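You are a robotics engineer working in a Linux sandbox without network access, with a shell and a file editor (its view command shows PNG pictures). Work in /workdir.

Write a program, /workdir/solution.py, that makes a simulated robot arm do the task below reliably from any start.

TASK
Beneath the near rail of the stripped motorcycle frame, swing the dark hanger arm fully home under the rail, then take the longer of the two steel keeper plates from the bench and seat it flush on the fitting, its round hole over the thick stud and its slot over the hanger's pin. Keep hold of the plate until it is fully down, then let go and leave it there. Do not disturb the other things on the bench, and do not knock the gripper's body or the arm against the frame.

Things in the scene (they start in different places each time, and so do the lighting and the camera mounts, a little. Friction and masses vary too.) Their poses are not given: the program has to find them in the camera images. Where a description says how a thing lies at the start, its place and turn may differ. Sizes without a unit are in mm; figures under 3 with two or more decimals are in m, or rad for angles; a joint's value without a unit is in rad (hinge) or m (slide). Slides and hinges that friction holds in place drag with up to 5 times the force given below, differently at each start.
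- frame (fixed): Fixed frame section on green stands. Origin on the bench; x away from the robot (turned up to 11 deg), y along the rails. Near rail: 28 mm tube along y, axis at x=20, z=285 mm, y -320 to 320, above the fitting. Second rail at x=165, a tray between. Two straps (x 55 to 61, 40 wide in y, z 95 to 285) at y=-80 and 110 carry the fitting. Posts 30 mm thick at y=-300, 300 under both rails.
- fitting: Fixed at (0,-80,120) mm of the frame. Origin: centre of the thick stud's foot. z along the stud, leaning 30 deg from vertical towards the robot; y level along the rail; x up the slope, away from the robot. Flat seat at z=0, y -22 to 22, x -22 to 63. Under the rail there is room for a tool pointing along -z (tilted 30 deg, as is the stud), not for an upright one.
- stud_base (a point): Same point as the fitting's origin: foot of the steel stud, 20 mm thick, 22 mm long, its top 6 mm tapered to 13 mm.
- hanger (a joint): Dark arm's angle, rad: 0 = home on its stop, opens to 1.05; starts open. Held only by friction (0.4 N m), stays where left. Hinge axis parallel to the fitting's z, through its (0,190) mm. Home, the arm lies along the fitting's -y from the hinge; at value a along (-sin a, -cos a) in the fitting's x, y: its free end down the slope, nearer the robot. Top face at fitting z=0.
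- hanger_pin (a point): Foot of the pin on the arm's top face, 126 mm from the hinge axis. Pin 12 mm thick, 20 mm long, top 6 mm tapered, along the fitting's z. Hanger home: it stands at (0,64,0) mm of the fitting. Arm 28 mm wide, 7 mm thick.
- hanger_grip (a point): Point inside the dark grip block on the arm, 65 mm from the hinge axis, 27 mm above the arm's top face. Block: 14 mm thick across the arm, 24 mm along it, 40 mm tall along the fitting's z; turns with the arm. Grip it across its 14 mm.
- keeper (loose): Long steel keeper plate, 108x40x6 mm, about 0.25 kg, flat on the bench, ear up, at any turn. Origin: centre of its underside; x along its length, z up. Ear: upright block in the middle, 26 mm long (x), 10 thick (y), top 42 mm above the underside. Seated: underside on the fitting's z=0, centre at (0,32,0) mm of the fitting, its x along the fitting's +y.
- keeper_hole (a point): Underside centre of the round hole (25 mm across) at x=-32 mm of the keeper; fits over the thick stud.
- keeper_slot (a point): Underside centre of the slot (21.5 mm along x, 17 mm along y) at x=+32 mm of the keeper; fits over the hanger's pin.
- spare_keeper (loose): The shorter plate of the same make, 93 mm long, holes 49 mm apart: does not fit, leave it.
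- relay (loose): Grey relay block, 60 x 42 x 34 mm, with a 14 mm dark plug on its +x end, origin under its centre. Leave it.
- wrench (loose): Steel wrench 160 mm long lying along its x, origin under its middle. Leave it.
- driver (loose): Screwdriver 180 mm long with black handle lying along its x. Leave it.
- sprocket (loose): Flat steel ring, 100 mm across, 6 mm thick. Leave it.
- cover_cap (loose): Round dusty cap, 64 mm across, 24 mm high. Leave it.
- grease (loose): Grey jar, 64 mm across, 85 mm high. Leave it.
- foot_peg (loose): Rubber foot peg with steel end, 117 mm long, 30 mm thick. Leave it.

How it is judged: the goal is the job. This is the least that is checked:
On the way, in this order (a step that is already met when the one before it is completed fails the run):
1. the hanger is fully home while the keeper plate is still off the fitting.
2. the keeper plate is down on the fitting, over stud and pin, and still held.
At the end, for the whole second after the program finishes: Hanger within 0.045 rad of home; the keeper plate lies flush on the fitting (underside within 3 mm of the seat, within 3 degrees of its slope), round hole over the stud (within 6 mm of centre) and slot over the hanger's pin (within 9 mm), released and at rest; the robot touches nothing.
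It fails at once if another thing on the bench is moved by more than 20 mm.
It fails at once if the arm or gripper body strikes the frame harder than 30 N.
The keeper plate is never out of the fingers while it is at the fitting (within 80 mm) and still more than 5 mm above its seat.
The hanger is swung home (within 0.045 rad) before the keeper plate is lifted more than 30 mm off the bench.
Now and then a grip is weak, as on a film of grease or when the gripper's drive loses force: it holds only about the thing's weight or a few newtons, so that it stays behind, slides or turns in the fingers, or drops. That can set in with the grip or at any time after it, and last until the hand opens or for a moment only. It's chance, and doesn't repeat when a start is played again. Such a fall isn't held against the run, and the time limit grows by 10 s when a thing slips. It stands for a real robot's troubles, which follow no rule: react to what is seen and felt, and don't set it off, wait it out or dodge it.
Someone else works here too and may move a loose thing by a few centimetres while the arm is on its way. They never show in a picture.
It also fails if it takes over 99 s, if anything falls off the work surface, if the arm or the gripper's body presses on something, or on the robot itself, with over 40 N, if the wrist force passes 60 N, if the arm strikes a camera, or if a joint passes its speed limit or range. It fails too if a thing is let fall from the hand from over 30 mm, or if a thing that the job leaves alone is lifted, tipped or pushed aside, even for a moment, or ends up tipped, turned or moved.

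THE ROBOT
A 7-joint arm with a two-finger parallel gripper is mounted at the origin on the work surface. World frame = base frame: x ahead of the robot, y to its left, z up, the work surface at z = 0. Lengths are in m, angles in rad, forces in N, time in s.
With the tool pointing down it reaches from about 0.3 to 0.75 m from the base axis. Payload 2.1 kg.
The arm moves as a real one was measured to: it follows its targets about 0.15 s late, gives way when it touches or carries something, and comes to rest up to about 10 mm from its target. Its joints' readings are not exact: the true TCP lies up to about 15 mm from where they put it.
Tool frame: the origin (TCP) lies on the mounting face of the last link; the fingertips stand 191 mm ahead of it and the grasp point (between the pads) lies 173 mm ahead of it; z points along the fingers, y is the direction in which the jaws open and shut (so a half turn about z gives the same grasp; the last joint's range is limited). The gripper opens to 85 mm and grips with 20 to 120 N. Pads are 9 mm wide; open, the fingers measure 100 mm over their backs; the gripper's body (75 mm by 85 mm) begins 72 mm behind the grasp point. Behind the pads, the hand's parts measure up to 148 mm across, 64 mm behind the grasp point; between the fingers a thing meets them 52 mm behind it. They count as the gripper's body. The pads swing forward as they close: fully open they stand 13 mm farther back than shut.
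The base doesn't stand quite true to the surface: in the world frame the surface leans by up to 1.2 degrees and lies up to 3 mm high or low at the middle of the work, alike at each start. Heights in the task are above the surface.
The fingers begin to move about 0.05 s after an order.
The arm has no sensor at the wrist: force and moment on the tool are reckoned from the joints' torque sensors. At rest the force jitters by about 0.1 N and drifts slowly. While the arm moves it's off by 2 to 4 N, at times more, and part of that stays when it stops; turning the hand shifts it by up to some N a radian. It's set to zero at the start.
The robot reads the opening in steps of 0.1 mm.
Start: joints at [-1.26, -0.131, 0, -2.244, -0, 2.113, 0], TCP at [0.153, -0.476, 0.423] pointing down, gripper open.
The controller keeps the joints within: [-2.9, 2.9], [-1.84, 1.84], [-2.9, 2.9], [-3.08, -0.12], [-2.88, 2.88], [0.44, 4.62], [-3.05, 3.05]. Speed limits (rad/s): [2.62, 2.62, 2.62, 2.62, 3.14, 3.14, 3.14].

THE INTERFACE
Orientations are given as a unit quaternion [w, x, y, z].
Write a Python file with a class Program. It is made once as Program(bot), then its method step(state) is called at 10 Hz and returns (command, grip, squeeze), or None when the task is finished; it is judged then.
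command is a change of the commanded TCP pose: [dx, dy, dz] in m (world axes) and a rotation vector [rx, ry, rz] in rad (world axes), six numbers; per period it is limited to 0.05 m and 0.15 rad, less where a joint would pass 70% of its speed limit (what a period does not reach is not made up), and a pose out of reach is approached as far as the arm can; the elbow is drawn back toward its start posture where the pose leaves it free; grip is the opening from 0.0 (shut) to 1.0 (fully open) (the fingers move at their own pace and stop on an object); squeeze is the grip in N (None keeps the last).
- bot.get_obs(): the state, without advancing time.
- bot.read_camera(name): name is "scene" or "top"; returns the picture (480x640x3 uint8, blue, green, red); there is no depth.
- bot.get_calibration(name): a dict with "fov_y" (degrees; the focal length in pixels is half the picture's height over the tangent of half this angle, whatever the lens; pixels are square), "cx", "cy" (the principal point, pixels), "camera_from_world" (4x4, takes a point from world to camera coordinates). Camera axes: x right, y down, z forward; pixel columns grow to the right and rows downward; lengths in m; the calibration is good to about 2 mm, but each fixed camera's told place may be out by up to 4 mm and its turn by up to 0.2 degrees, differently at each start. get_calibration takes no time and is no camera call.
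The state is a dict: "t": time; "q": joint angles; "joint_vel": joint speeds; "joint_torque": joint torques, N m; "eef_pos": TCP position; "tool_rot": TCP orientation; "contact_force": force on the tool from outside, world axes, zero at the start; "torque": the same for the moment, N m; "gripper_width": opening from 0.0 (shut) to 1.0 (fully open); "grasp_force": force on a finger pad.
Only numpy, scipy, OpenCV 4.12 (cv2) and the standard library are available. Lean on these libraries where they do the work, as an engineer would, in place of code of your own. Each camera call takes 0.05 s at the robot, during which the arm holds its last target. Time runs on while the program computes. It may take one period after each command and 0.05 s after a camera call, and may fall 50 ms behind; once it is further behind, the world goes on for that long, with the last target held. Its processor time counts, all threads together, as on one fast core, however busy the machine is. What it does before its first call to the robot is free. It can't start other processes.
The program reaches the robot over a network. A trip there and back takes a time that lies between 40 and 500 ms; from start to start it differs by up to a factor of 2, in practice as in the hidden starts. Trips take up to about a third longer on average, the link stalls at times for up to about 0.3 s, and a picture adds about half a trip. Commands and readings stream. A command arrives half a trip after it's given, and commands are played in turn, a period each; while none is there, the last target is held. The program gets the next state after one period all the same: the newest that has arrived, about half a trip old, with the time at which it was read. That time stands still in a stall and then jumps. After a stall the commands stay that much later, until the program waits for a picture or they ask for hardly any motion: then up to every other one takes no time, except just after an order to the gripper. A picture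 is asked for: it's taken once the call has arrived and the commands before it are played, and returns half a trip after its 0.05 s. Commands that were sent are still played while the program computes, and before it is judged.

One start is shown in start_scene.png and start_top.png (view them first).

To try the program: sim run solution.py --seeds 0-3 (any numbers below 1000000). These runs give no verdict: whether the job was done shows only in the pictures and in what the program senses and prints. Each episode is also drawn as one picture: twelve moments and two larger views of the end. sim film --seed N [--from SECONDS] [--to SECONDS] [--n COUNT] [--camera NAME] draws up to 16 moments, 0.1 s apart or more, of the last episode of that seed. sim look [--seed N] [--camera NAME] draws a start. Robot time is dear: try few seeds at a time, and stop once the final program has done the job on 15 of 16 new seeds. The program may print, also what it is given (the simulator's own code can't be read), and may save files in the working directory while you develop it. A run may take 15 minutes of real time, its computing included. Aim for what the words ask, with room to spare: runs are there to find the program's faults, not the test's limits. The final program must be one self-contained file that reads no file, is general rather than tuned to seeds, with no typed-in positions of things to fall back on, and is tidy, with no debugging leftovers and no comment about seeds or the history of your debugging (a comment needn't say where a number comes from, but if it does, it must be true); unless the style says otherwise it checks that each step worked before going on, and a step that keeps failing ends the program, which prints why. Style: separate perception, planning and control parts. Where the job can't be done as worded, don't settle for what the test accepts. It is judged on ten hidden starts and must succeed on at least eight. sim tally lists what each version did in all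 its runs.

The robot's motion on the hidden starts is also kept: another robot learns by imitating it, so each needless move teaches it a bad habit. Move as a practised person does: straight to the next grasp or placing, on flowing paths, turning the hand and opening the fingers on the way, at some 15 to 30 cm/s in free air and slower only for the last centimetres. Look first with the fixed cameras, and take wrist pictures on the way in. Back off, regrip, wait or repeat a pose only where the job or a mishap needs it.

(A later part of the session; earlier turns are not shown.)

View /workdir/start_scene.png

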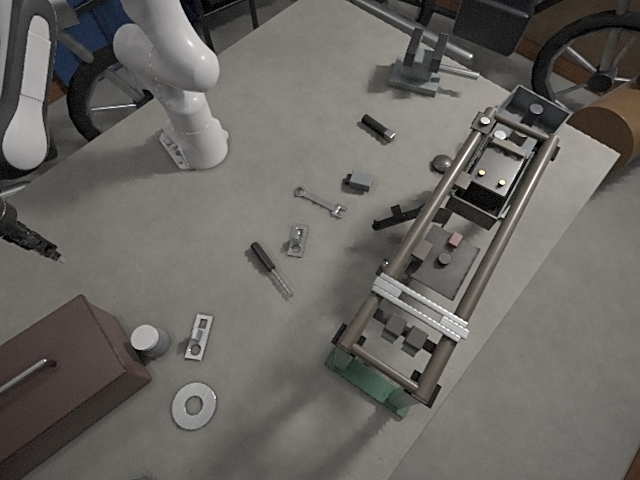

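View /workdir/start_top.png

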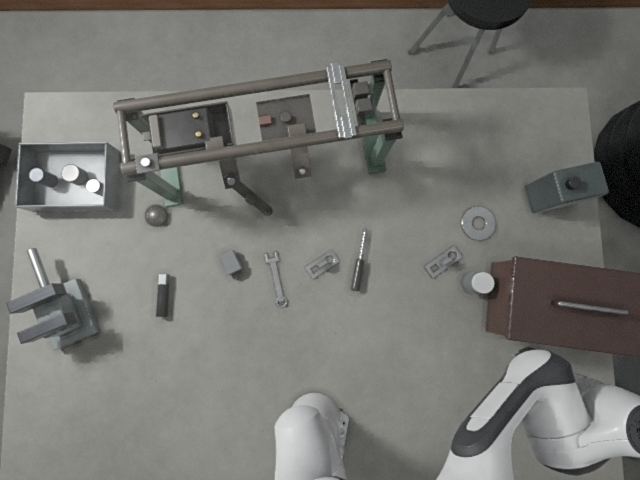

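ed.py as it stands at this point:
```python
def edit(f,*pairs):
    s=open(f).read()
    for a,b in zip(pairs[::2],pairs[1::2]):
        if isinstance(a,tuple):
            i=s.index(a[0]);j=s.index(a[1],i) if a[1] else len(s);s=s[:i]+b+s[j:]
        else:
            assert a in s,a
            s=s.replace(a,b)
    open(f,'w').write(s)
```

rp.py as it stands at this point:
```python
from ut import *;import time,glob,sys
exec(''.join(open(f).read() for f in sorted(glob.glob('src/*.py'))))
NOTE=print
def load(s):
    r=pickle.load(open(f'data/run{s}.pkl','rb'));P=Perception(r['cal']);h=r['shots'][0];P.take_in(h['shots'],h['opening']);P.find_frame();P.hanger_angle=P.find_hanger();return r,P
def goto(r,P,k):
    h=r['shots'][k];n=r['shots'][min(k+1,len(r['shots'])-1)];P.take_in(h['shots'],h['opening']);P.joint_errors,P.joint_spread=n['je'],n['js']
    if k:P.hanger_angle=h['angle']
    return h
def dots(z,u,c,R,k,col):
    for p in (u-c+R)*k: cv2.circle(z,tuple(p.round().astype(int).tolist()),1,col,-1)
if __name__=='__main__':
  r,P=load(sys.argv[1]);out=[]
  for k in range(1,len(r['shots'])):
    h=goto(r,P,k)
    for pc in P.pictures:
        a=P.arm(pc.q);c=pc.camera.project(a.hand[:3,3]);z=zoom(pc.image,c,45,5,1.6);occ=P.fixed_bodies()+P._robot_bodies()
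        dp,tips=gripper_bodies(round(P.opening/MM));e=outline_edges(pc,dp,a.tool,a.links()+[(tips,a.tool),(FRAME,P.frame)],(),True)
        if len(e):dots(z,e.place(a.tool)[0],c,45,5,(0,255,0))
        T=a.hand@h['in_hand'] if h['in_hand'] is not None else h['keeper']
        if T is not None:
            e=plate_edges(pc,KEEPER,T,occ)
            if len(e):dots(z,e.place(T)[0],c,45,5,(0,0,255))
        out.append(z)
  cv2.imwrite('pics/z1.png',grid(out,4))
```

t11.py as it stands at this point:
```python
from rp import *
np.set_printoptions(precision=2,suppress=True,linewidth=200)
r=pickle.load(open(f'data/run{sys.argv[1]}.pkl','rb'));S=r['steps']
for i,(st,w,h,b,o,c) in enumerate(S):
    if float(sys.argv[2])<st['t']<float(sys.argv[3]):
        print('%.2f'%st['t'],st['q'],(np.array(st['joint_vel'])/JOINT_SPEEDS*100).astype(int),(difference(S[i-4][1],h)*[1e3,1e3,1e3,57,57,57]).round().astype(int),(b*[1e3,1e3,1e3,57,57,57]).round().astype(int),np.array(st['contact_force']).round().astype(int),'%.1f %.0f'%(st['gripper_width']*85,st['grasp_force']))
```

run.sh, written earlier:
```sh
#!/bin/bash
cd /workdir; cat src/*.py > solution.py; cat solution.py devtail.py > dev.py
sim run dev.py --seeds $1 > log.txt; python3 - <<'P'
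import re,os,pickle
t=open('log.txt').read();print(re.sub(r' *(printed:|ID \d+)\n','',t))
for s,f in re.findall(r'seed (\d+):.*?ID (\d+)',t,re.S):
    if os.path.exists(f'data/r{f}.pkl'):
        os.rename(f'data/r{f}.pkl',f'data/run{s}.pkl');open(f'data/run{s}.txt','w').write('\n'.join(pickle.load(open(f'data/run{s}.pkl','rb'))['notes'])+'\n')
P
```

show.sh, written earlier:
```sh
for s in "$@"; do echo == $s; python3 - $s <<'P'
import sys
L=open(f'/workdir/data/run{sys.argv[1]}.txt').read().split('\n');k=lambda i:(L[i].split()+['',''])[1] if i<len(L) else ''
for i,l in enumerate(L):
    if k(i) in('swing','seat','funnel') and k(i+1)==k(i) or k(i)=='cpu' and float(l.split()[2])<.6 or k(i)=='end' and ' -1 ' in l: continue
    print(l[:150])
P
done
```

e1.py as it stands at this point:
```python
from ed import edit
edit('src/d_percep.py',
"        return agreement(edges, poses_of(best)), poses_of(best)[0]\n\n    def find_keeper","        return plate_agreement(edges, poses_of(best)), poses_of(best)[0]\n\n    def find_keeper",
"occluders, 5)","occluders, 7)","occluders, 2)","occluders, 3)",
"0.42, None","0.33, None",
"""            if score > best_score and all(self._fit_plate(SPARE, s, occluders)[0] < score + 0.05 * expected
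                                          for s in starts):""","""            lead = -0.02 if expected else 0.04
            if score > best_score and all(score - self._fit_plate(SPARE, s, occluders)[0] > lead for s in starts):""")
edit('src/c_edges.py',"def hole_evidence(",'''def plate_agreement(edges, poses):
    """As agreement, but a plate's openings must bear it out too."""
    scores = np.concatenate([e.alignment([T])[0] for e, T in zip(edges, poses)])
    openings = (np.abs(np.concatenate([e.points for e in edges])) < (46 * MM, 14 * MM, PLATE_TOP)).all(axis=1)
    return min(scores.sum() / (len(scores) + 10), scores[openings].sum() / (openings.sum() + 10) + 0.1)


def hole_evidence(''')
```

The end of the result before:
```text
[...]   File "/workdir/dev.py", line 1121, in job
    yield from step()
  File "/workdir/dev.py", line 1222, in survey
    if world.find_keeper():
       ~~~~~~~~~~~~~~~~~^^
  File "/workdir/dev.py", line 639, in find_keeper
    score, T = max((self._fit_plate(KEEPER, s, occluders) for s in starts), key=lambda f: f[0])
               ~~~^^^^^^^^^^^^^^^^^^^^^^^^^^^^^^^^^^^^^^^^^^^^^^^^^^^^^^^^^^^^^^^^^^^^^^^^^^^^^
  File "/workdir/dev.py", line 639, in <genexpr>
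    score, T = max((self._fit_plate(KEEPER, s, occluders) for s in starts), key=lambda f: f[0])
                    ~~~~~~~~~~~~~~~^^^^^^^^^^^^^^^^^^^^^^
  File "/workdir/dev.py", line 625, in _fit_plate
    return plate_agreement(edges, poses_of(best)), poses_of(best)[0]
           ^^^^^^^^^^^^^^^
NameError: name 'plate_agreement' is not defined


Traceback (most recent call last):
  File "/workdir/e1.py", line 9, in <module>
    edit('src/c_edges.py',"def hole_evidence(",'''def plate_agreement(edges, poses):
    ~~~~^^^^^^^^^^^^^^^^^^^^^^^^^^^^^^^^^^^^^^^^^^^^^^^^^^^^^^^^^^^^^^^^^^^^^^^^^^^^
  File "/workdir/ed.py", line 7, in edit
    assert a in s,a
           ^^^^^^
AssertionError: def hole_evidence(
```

```bash
cd /workdir && cat > e1.py <<'E'
from ed import edit
edit('src/d_percep.py',"def hole_evidence(",'''def plate_agreement(edges, poses):
    """As agreement, but a plate's openings must bear it out too."""
    scores = np.concatenate([e.alignment([T])[0] for e, T in zip(edges, poses)])
    openings = (np.abs(np.concatenate([e.points for e in edges])) < (46 * MM, 14 * MM, PLATE_TOP)).all(axis=1)
    return min(scores.sum() / (len(scores) + 10), scores[openings].sum() / (openings.sum() + 10) + 0.1)


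def hole_evidence(''')
E
python3 e1.py; cat > chk.py <<'E'
import sys,symtable,builtins
src=open(sys.argv[1]).read();g={};exec(src,g);bad=set()
def walk(t):
    for s in t.get_symbols():
        if s.is_global() and s.is_referenced() and s.get_name() not in g and not hasattr(builtins,s.get_name()):bad.add(s.get_name())
    for c in t.get_children():walk(c)
walk(symtable.symtable(src,'s','exec'));bad-=set(sys.argv[2:])
if bad:sys.exit(f'undefined {bad}')
E
sed -i 's|^sim run|python3 chk.py dev.py NOTE \|\| exit 1\nsim run|' run.sh
cat > t17.py <<'E'
from rp import *
for s,k in((22,2),(24,0),(108,0),(7,2)):
    r,P=load(s);goto(r,P,k);print(P.find_keeper(),P.keeper[:2,3],r['shots'][-1]['keeper'][:2,3] if r['shots'][-1]['keeper'] is not None else r['shots'][-2]['keeper'][:2,3])
E
python3 t17.py && ./run.sh 29,125,129,30,31 && ./show.sh 29 125 129 30 31
```

```text
True [ 0.4668 -0.1259] [ 0.4669 -0.1259]
True [ 0.4782 -0.0402] [ 0.4462 -0.0546]
True [0.5386 0.0071] [ 0.5237 -0.0148]
True [0.4918 0.0915] [0.4918 0.0916]
undefined {'alpha', 'x', 'line', 'a', 'y', 'd'}
```

```bash
cd /workdir && sed -i 's/^walk(symtable.symtable(src,.s.,.exec.));/[walk(c) for c in symtable.symtable(src,"s","exec").get_children()];/' chk.py && ./run.sh 29,125,129,30,31 && ./show.sh 29 125 129 30 31
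```

```text
seed 29: ran (21.67 s, 3.34 s of it while the program computed)
  peaks (forces smoothed over 0.04 s; joint_speed as a share of its limit): {'wrist_N': 34.31, 'joint_speed': 0.52}
    Trying again: no path within the joints' ranges was found.
    Trying again: no path within the joints' ranges was found.
    Trying again: no path within the joints' ranges was found.
    Stopped: seat_keeper failed 4 times, last because no path within the joints' ranges was found.
seed 125: ran (32.61 s, 15.32 s of it while the program computed)
  peaks (forces smoothed over 0.04 s; joint_speed as a share of its limit): {'wrist_N': 34.01, 'joint_speed': 0.42}; upsets: ['keeper was moved 32 mm at 3.0 s']
    Trying again: no grasp on the keeper clears the frame.
    Trying again: no grasp on the keeper clears the frame.
    Trying again: no grasp on the keeper clears the frame.
    Stopped: pick_keeper failed 4 times, last because no grasp on the keeper clears the frame.
seed 129: ran (25.03 s, 2.88 s of it while the program computed)
  peaks (forces smoothed over 0.04 s; joint_speed as a share of its limit): {'wrist_N': 23.8, 'joint_speed': 0.45}
    Done: the hanger is home and the keeper is seated.
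seed 30: ran (22.56 s, 2.14 s of it while the program computed)
  peaks (forces smoothed over 0.04 s; joint_speed as a share of its limit): {'wrist_N': 29.85, 'joint_speed': 0.46}
    Done: the hanger is home and the keeper is seated.
seed 31: ran (22.38 s, 1.69 s of it while the program computed)
  peaks (forces smoothed over 0.04 s; joint_speed as a share of its limit): {'wrist_N': 26.19, 'joint_speed': 0.31}; upsets: ['keeper was moved 18 mm at 3.0 s']
    Done: the hanger is home and the keeper is seated.
seed 29 drawn, picture: /workdir/pics/film_60_29.png
seed 30 drawn, picture: /workdir/pics/film_60_30.png
seed 31 drawn, picture: /workdir/pics/film_60_31.png
seed 125 drawn, picture: /workdir/pics/film_60_125.png
seed 129 drawn, picture: /workdir/pics/film_60_129.png
5 run

== 29
0.36 start [ 0.588 -0.003 -0.003] 0.519 [ 0.582  0.096 -0.002] 0.302
4.69 hand True [-2.088  0.85  -1.627] [ 0.116  0.047  0.13  -0.093 -0.126 -0.315 -0.153] [ -1.585  -3.91    2.883 -23.081   4.631  -2.247]
5.92 end 4 [-1.556 -1.01   1.702] [-0.324  0.131  0.495 -2.382 -0.876  2.6    0.01 ]
6.33 shut 3 12.039 70.084 [1.655 2.722 1.368] [-20.497   0.504  14.941]
7.92 swing 0.001 0.065 0.028 0.000 31.233 32.204 [ -7.977 -32.201  -8.039] [-0.933  0.051 -0.5  ] 0.012 71.673
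8.42 grasp [-0.643 -0.383 -0.663  0.   ] [-0.014  0.097]
8.42 cpu 0.982
12.84 hand True [0.638 0.855 2.294] [-0.111 -0.097  0.465 -0.06   0.053 -0.491 -0.215] [ 2.945 -7.441 -2.768 -8.31  10.654 -9.935]
12.84 hanger -0.000 keeper [ 0.045 -0.142 -0.001] 0.497
15.27 end 3 [-0.319 -3.748  0.394] [ 1.961 -1.247 -2.003 -2.538  0.24   3.752 -1.11 ]
16.07 shut 7 9.364 56.428 [2.904 0.916 1.249] [-3.431  0.428  3.34 ]
19.73 hand True [-2.382 -0.525 -2.536] [-0.164 -0.264  0.426 -0.007  0.533 -0.525 -0.518] [0. 0. 0. 0. 0. 0.]
19.73 held 0.389
19.73 held 0.389 0.535 0.497 [-1.492 -0.035  2.877 -0.073 -1.778  0.617]
19.73 MISHAP no path within the joints' ranges was found
19.73 MISHAP no path within the joints' ranges was found
19.73 MISHAP no path within the joints' ranges was found
19.73 MISHAP no path within the joints' ranges was found

== 125
0.39 start [ 0.551 -0.088 -0.002] 0.504 None 0.000
4.33 hand True [-4.517 -1.448  0.956] [ 0.28  -0.983 -0.082 -0.721  0.01  -0.195 -0.334] [-0.622 -1.831  2.327 -9.675  1.615  3.131]
5.64 end 3 [-1.221  0.46  -1.188] [-0.569 -0.001  0.55  -2.543 -0.864  2.741 -0.122]
6.12 shut 4 11.928 69.919 [ 1.871  5.261 -0.935] [-5.609 -1.303  3.619]
7.73 swing -0.003 0.064 0.028 -0.003 31.348 29.747 [ -3.786 -29.707  -4.684] [ 0.161 -0.244 -0.474] 0.012 71.083
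10.62 hand True [-3.527  1.794 -1.7  ] [ 0.697 -0.852 -0.051 -0.756  0.107 -0.571 -0.416] [-2.899  1.108  1.408  8.821 11.714 -6.163]
10.62 seated 0.063 [-0.484  0.825  0.492  0.288 -1.178  0.499]
10.62 grasp None [-0.005 -0.023]
10.62 cpu 1.552
13.62 hand True [ 0.432 -0.96   0.83 ] [ 0.584 -0.895 -0.129 -0.651  0.092 -0.726 -0.442] [  0.735  -3.402   0.135 -15.713  -4.504   0.614]
13.62 seated 0.050 [-0.513  0.933  0.47   0.296 -1.174  0.607]
13.62 hanger 0.000 keeper [0. 0. 0.] 0.658
13.62 MISHAP no grasp on the keeper clears the frame
13.62 grasp None [-0.005 -0.023]
13.62 cpu 2.102
16.65 hand True [ 0.229 -0.377  0.554] [ 0.545 -0.938 -0.188 -0.595  0.106 -0.809 -0.461] [  1.116  -2.658   0.051 -13.657  -5.76   -2.153]
16.65 seated 0.047 [-0.891  0.844  0.612  0.259 -0.937  0.554]
16.65 grasp None [-0.005 -0.023]
16.65 cpu 1.364
18.90 hand True [ 0.034 -0.01   0.243] [ 0.557 -0.949 -0.211 -0.562  0.106 -0.861 -0.487] [ 1.189 -1.985 -0.155 -8.831 -4.92  -5.628]
18.90 seated 0.049 [-0.645  0.767  0.417  0.277 -1.044  0.527]
18.90 hanger 0.001 keeper [0. 0. 0.] 0.645
18.90 MISHAP no grasp on the keeper clears the frame
18.90 grasp None [-0.005 -0.023]
18.90 cpu 2.109
22.08 hand True [-0.328  0.238 -0.169] [ 0.6   -0.943 -0.196 -0.573  0.109 -0.892 -0.51 ] [ 1.072 -0.985 -0.254 -4.838 -4.251 -5.39 ]
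22.08 seated 0.027 [-0.47   0.971  0.473  0.314 -1.072  0.626]
22.08 grasp None [-0.005 -0.023]
22.08 cpu 1.363
24.35 hand True [-0.088  0.006 -0.031] [ 0.607 -0.944 -0.194 -0.575  0.101 -0.906 -0.513] [ 1.152 -0.31  -0.107 -2.213 -4.324 -4.109]
24.35 seated 0.072 [-0.635  0.849  0.272  0.29  -0.929  0.606]
24.35 hanger -0.000 keeper [0. 0. 0.] 0.606
24.35 MISHAP no grasp on the keeper clears the frame
24.35 grasp None [-0.005 -0.023]
24.35 cpu 2.065
27.38 hand True [-0.045 -0.041  0.006] [ 0.608 -0.946 -0.198 -0.573  0.096 -0.922 -0.512] [ 1.103  0.116 -0.096 -0.322 -4.029 -3.369]
27.38 seated 0.042 [-0.789  0.879  0.66   0.293 -0.991  0.642]
27.38 grasp None [-0.005 -0.023]
27.38 cpu 1.328
29.67 hand True [-0.09   0.047 -0.121] [ 0.621 -0.938 -0.211 -0.583  0.11  -0.917 -0.527] [ 1.066  0.441 -0.117  1.244 -3.757 -3.114]
29.67 seated 0.049 [-0.361  0.856  0.358  0.307 -1.082  0.448]
29.67 hanger 0.000 keeper [0. 0. 0.] 0.601
29.67 MISHAP no grasp on the keeper clears the frame
29.67 cpu 1.400

== 129
0.28 start [ 0.605 -0.012 -0.002] 0.850 [ 0.516  0.04  -0.002] 0.194
4.38 hand True [-6.579  3.266 -3.543] [ 0.51  -0.472  0.05  -0.727  0.502 -0.391 -0.232] [  0.916  -1.413   1.896 -11.293  -8.469   4.763]
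5.49 end 2 [ 0.682  2.524 -1.174] [-0.23   0.097  0.481 -2.589  1.01   3.239  1.481]
5.89 shut 3 11.928 70.726 [-0.204 -0.277  0.654] [-7.861  1.62   5.711]
7.69 swing -0.004 0.064 0.027 -0.004 24.516 19.773 [-1.821 19.783 -0.438] [-0.122 -0.051 -0.45 ] 0.012 69.972
8.09 grasp [-0.259 -0.    -0.966  0.   ] [-0.08   0.065]
10.02 hand True [0.567 0.266 0.209] [ 0.57  -0.457 -0.041 -0.722  0.608 -0.249 -0.341] [ 1.437  2.058 -0.992  2.382 10.531  1.898]
12.07 hand True [ 1.375 -1.86   1.291] [ 0.562 -0.35  -0.177 -0.457  0.518 -0.224 -0.214] [-0.276  1.116 -2.434 13.87   6.867  0.227]
12.07 seated 0.107 [ 0.185  1.046  0.821  0.183 -1.351  0.997]
12.07 grasp [-0.259 -0.    -0.966  0.   ] [-0.077  0.068]
14.99 hand True [-2.207  0.573 -1.398] [ 0.676 -0.361 -0.129 -0.643  0.472 -0.311 -0.282] [  1.037   0.427   2.091  -2.081 -14.2     5.151]
14.99 hanger 0.013 keeper [0.41  0.088 0.001] 0.629
16.78 end 2 [-1.269  1.205 -1.092] [-0.018  0.281  0.091 -2.443 -0.708  2.841  1.426]
17.18 shut 3 7.580 71.178 [ 1.261 -1.547  1.021] [-0.239  1.433  2.346]
19.11 hand True [ 0.822 -3.151  1.828] [ 0.459 -0.448 -0.18  -0.514  0.556 -0.376 -0.426] [ 0.51  -1.293  2.746  1.306 -5.202 -0.547]
19.11 held 0.652
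19.11 held 0.652 0.821 0.629 [-1.679  0.061 -0.036  0.361 -0.047  0.012]
22.04 seat [-2.902 -0.383  1.421] -6.900 4.390 0 7.580 71.291
23.65 seated 0.467 [-0.068  1.732  2.152  0.472  0.525 -0.417]

== 30
0.35 start [ 0.621 -0.026 -0.004] 0.848 [ 0.495 -0.161 -0.004] 0.973
4.53 hand True [-5.025  2.942 -2.658] [ 0.226 -0.303  0.223 -0.611  0.033 -0.083  0.137] [ -2.022  -2.856   1.849 -17.639  10.748   4.551]
5.61 end 3 [-2.65  -1.327  1.341] [-0.261  0.159  0.359 -2.368 -0.661  2.688 -0.038]
6.03 shut 3 12.039 70.010 [1.129 2.274 0.466] [-6.783  0.963  6.522]
7.83 swing 0.002 0.063 0.028 0.000 28.150 25.171 [ -1.693 -25.167  -4.588] [-0.139 -0.045 -0.286] 0.012 70.438
8.22 grasp [-0. -0. -1.  0.] [-0.131 -0.132]
11.01 hand False [0. 0. 0.] [ 0.226 -0.303  0.223 -0.611  0.033 -0.083  0.137] [ -0.861   2.058   0.352  14.518   5.767 -11.564]
11.01 hanger 0.011 keeper [-0.258 -0.142 -0.   ] 1.000
12.78 end 3 [-2.908  0.686 -0.199] [-0.224  0.325 -0.086 -2.33   0.056  2.645  0.109]
13.17 shut 3 7.580 70.604 [-0.097 -0.002 -1.322] [-2.466 -0.285  1.144]
16.00 hand True [-0.804  0.344 -0.726] [ 0.258 -0.322  0.244 -0.724  0.264 -0.047  0.119] [  0.263  -0.967   3.033  -8.39  -11.176  -5.859]
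16.00 held 0.425
16.00 held 0.425 0.235 1.000 [ 6.076  0.216 -1.918  0.121 -0.506 -0.369]
19.57 seat [-0.599 -0.677 -1.982] -9.500 5.393 0 7.580 70.653
21.17 seated 0.478 [-1.414  1.426  1.571  0.483  0.032  0.318]

== 31
0.35 start [ 0.66  -0.039 -0.001] 0.795 [ 0.472 -0.116 -0.002] 0.545
4.79 hand True [-2.426  4.203  0.027] [ 0.187 -0.172  0.306 -0.063  0.531 -0.461 -0.213] [ -1.046  -3.651   2.457 -19.519   7.324  12.256]
5.88 end 2 [-2.379 -1.486 -2.365] [-0.206  0.242  0.292 -2.227 -0.661  2.635 -0.084]
6.28 shut 3 11.928 69.512 [1.627 2.019 0.218] [-10.25    1.804   2.739]
7.88 swing -0.007 0.065 0.028 -0.007 24.247 22.256 [ -2.326 -22.242  -4.272] [-0.092 -0.107 -0.405] 0.012 69.940
8.36 grasp [ 0. -0. -1.  0.] [-0.188 -0.079]
11.68 hand True [0.526 0.579 0.85 ] [ 0.256 -0.228  0.291  0.03   0.67  -0.605 -0.474] [-0.308 -1.749 -2.145  2.452  7.752  4.41 ]
11.68 hanger 0.007 keeper [ 0.347 18.491  0.142] 1.000
13.43 end 3 [-2.419  0.126  0.274] [-0.135  0.243 -0.064 -2.458  0.044  2.691  0.224]
13.93 shut 4 7.692 70.253 [ 0.112 -0.235  0.091] [-1.45   0.422 -2.79 ]
16.32 hand True [-0.633 -0.595 -0.897] [ 0.326 -0.189  0.164 -0.042  0.612 -0.565 -0.277] [  0.513  -0.355   1.092 -11.675  -6.799  -4.355]
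16.32 held 0.585
16.32 held 0.585 0.703 1.000 [-2.951  0.342 -2.514  0.08  -0.737 -0.373]
19.35 seat [-0.658 -1.058 -2.556] -8.200 5.247 0 7.692 71.039
20.98 seated 0.390 [ 1.001  1.4    1.617  0.342 -0.132 -0.037]
```

```bash
cd /workdir && grep -E "path|look" data/run29.txt; python3 t11.py 29 15.8 20 | cut -c1-170; python3 rp.py 129 >/dev/null
```

View /workdir/pics/film_60_29.png

View /workdir/pics/z1.png

```text
0.36 path 28 0.036 [-0.517 -0.064  0.748 -2.439 -0.611  2.562 -0.17 ]
4.69 look 0 0.001
4.69 path 7 0.024 [-0.361  0.127  0.53  -2.386 -0.893  2.61   0.021]
8.42 path 27 0.016 [ 1.421 -0.73  -1.664 -2.636  0.624  3.023 -1.126]
12.84 look 1 0.001
12.84 path 13 0.026 [ 1.967 -1.237 -2.01  -2.537  0.235  3.763 -1.1  ]
16.07 path 30 0.009 [ 0.866  0.691 -0.532 -1.847  2.341  4.133 -0.255]
19.73 look 0 0.006
19.73 MISHAP no path within the joints' ranges was found
19.73 MISHAP no path within the joints' ranges was found
19.73 MISHAP no path within the joints' ranges was found
19.73 MISHAP no path within the joints' ranges was found
15.88 [ 1.97 -1.24 -2.02 -2.53  0.23  3.78 -1.11] [ 0  0  0  0 -2  2  0] [-1  0  1  0  0  0] [ 2  1 -1  0  0 -1] [-6  0  7] 13.8 14
15.97 [ 1.97 -1.24 -2.02 -2.53  0.22  3.78 -1.11] [ 0  0  0  0 -2  1  0] [-3  0 -1  0  1  0] [ 2  1 -1  0  0 -1] [-3  0  7] 9.6 56
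16.07 [ 1.97 -1.24 -2.02 -2.53  0.22  3.78 -1.11] [0 0 0 0 0 0 0] [-3  0 -1  0  1  0] [ 2  1 -1  0  0 -1] [-3  0  3] 9.4 56
16.18 [ 1.97 -1.24 -2.02 -2.53  0.22  3.78 -1.11] [0 0 0 0 0 0 0] [-3  0 -1  0  1  0] [ 1  1 -1  0  0 -1] [-3  0  3] 9.4 56
16.27 [ 1.97 -1.24 -2.02 -2.53  0.22  3.78 -1.11] [0 0 0 0 0 0 0] [-3  0 -1  0  1  0] [ 1  1 -1  0  0 -1] [-3  0  3] 9.4 56
16.38 [ 1.97 -1.24 -2.02 -2.53  0.22  3.78 -1.11] [0 0 0 0 0 0 0] [-3  0 -1  0  1  0] [ 0  1 -1  0  0 -1] [-3  1  1] 9.4 56
16.46 [ 1.97 -1.24 -2.02 -2.53  0.22  3.78 -1.1 ] [-1  3  2 -3  0  0  3] [-4 -1  1  0  1  0] [ 0  1 -2  0  0 -1] [-2  3 -1] 8.9 57
16.55 [ 1.96 -1.23 -2.01 -2.55  0.23  3.78 -1.09] [-6  8  8 -8  4  0  4] [-6 -4  4  0  1  0] [ 0  1 -2  0  0 -1] [-1  2 -3] 8.9 57
16.66 [ 1.93 -1.2  -1.98 -2.58  0.24  3.78 -1.07] [-13  13  11 -16   4   0   5] [-7 -5  4  0  1  1] [ 0  1 -2  0  0 -1] [-1  2 -1] 8.9 57
16.77 [ 1.89 -1.16 -1.95 -2.64  0.26  3.79 -1.05] [-15  14   8 -27   5   6   7] [-6 -3  1  0  0  1] [ 0  1 -2  0  0 -1] [0 1 0] 8.9 57
16.87 [ 1.85 -1.12 -1.92 -2.72  0.29  3.82 -1.02] [-15  13  12 -32  13  14  13] [-6 -2  1  0  0  1] [ 0  1 -2  0  0 -1] [-2  3 -1] 8.9 57
16.98 [ 1.81 -1.08 -1.87 -2.81  0.36  3.88 -0.96] [-11  15  24 -29  28  16  20] [-1 -4  1 -1  0  1] [ 0  1 -2  0  0 -1] [-2  2 -2] 8.9 57
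17.07 [ 1.79 -1.04 -1.79 -2.88  0.47  3.93 -0.89] [ -5  20  31 -19  38  12  24] [-1 -8  1 -2  0  0] [ 0  1 -2  0  0 -1] [-3  2  0] 8.9 57
17.16 [ 1.78 -0.99 -1.73 -2.91  0.58  3.95 -0.82] [  0  23  31 -10  43   8  25] [ -2 -10   2  -2   0  -1] [ 0  1 -2  0  0 -1] [-2  1 -1] 8.9 57
17.27 [ 1.78 -0.92 -1.64 -2.93  0.73  3.98 -0.74] [ 1 24 30 -3 46  4 22] [ 0 -9  2 -2  0 -1] [ 0  1 -2  0  0 -1] [-1  2  0] 8.9 57
17.38 [ 1.79 -0.85 -1.56 -2.93  0.89  3.99 -0.66] [ 5 21 24  1 44  6 20] [ 2 -6  3 -1 -1 -1] [ 0  1 -2  0  0 -1] [0 1 0] 8.9 57
17.48 [ 1.81 -0.8  -1.5  -2.92  1.02  4.02 -0.6 ] [11 18 17  5 40  8 19] [ 5 -4  5 -1 -1 -1] [ 0  1 -2  0  0 -1] [-2  1 -2] 8.9 57
17.57 [ 1.85 -0.76 -1.47 -2.9   1.14  4.05 -0.55] [14 16  8  9 34  7 17] [ 5 -4  6 -1 -1 -1] [ 0  1 -2  0  0 -1] [ 0  2 -1] 8.9 57
17.68 [ 1.89 -0.71 -1.45 -2.87  1.23  4.07 -0.49] [15 15  2 11 28  4 15] [ 5 -5  7 -1 -1 -1] [ 0  1 -2  0  0 -1] [-2  1 -1] 8.9 57
17.76 [ 1.92 -0.68 -1.45 -2.84  1.31  4.07 -0.46] [14 16  0 13 26  1 13] [ 4 -6  9 -1 -1 -2] [ 0  1 -2  0  0 -1] [ 0  1 -1] 8.9 57
17.86 [ 1.96 -0.63 -1.45 -2.81  1.39  4.08 -0.42] [14 18 -2 13 25  0 11] [ 3 -6  9 -2 -1 -2] [ 0  1 -2  0  0 -1] [ 0  1 -1] 8.9 57
17.97 [ 2.   -0.58 -1.47 -2.77  1.47  4.08 -0.38] [ 18  20 -10  12  24   0  11] [ 3 -6  9 -2 -2 -1] [ 0  1 -2  0  0 -1] [ 0  2 -2] 8.9 57
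18.06 [ 2.06 -0.52 -1.51 -2.74  1.54  4.08 -0.35] [ 25  21 -19  13  22   0  11] [ 4 -5 11 -2 -2 -2] [ 0  1 -2  0  0 -1] [ 0  0 -3] 8.9 57
18.17 [ 2.14 -0.47 -1.57 -2.7   1.61  4.08 -0.31] [ 33  18 -28  15  18   2  12] [ 4 -4 13 -2 -2 -1] [ 0  1 -2  0  0 -1] [ 0  0 -2] 8.9 57
18.26 [ 2.23 -0.43 -1.65 -2.66  1.66  4.1  -0.27] [ 40  11 -35  17  14  13  16] [ 2 -2 12 -1 -2 -1] [ 0  1 -2  0  0 -1] [-1  0 -2] 8.9 57
18.38 [ 2.36 -0.41 -1.76 -2.6   1.7   4.17 -0.2 ] [ 40   0 -35  19   8  22  20] [-2 -1  5 -1  0 -1] [ 0  1 -2  0  0 -1] [ 1 -2 -2] 8.9 57
18.48 [ 2.46 -0.42 -1.85 -2.55  1.72  4.24 -0.13] [ 34  -3 -32  18   4  22  20] [-6  0 -2  0  1 -1] [ 0  1 -2  0  0 -1] [ 1 -1 -1] 8.9 57
18.57 [ 2.54 -0.44 -1.93 -2.5   1.73  4.31 -0.07] [ 27 -10 -27  18   1  22  20] [-8  0 -7  0  1 -2] [ 0  1 -2  0  0 -1] [ 1 -1  0] 8.9 57
18.66 [ 2.59 -0.46 -1.99 -2.46  1.73  4.37 -0.02] [ 25 -15 -26  22   0  21  19] [-7 -2 -8 -1  1 -3] [ 0  1 -2  0  0 -1] [ 0 -2 -1] 8.9 57
18.77 [ 2.67 -0.51 -2.07 -2.39  1.73  4.44  0.04] [ 26 -19 -31  28   0  20  16] [-7 -3 -6 -2  1 -3] [ 0  1 -2  0  0 -1] [ 1 -2  0] 8.9 57
18.87 [ 2.74 -0.56 -2.16 -2.3   1.73  4.5   0.09] [ 32 -18 -40  35   0  14  12] [-6 -3 -1 -3  0 -3] [ 0  1 -2  0  0 -1] [ 0 -1  0] 8.9 57
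18.98 [ 2.83 -0.61 -2.28 -2.2   1.73  4.53  0.12] [ 22 -13 -34  32   0   7   4] [-4  0  5 -3 -1 -3] [ 0  1 -2  0  0 -1] [ 2 -1 -1] 8.9 57
19.06 [ 2.86 -0.63 -2.34 -2.14  1.72  4.55  0.12] [  8  -9 -21  25  -3   4   0] [ 4  6  7 -4 -1 -3] [ 0  1 -2  0  0 -1] [ 2 -1 -2] 8.9 57
19.18 [ 2.87 -0.66 -2.38 -2.08  1.71  4.56  0.11] [ 0 -5 -8 16 -2  1 -5] [ 5 19  5 -3  0 -2] [ 0  1 -2  0  0 -1] [ 2 -4  0] 8.9 57
19.27 [ 2.87 -0.67 -2.4  -2.04  1.71  4.56  0.09] [ 0 -2 -2 10  0  1 -4] [ 5 21  3 -3 -1 -1] [ 7 21 -1 -3  0 -2] [ 2 -3 -1] 8.9 57
```

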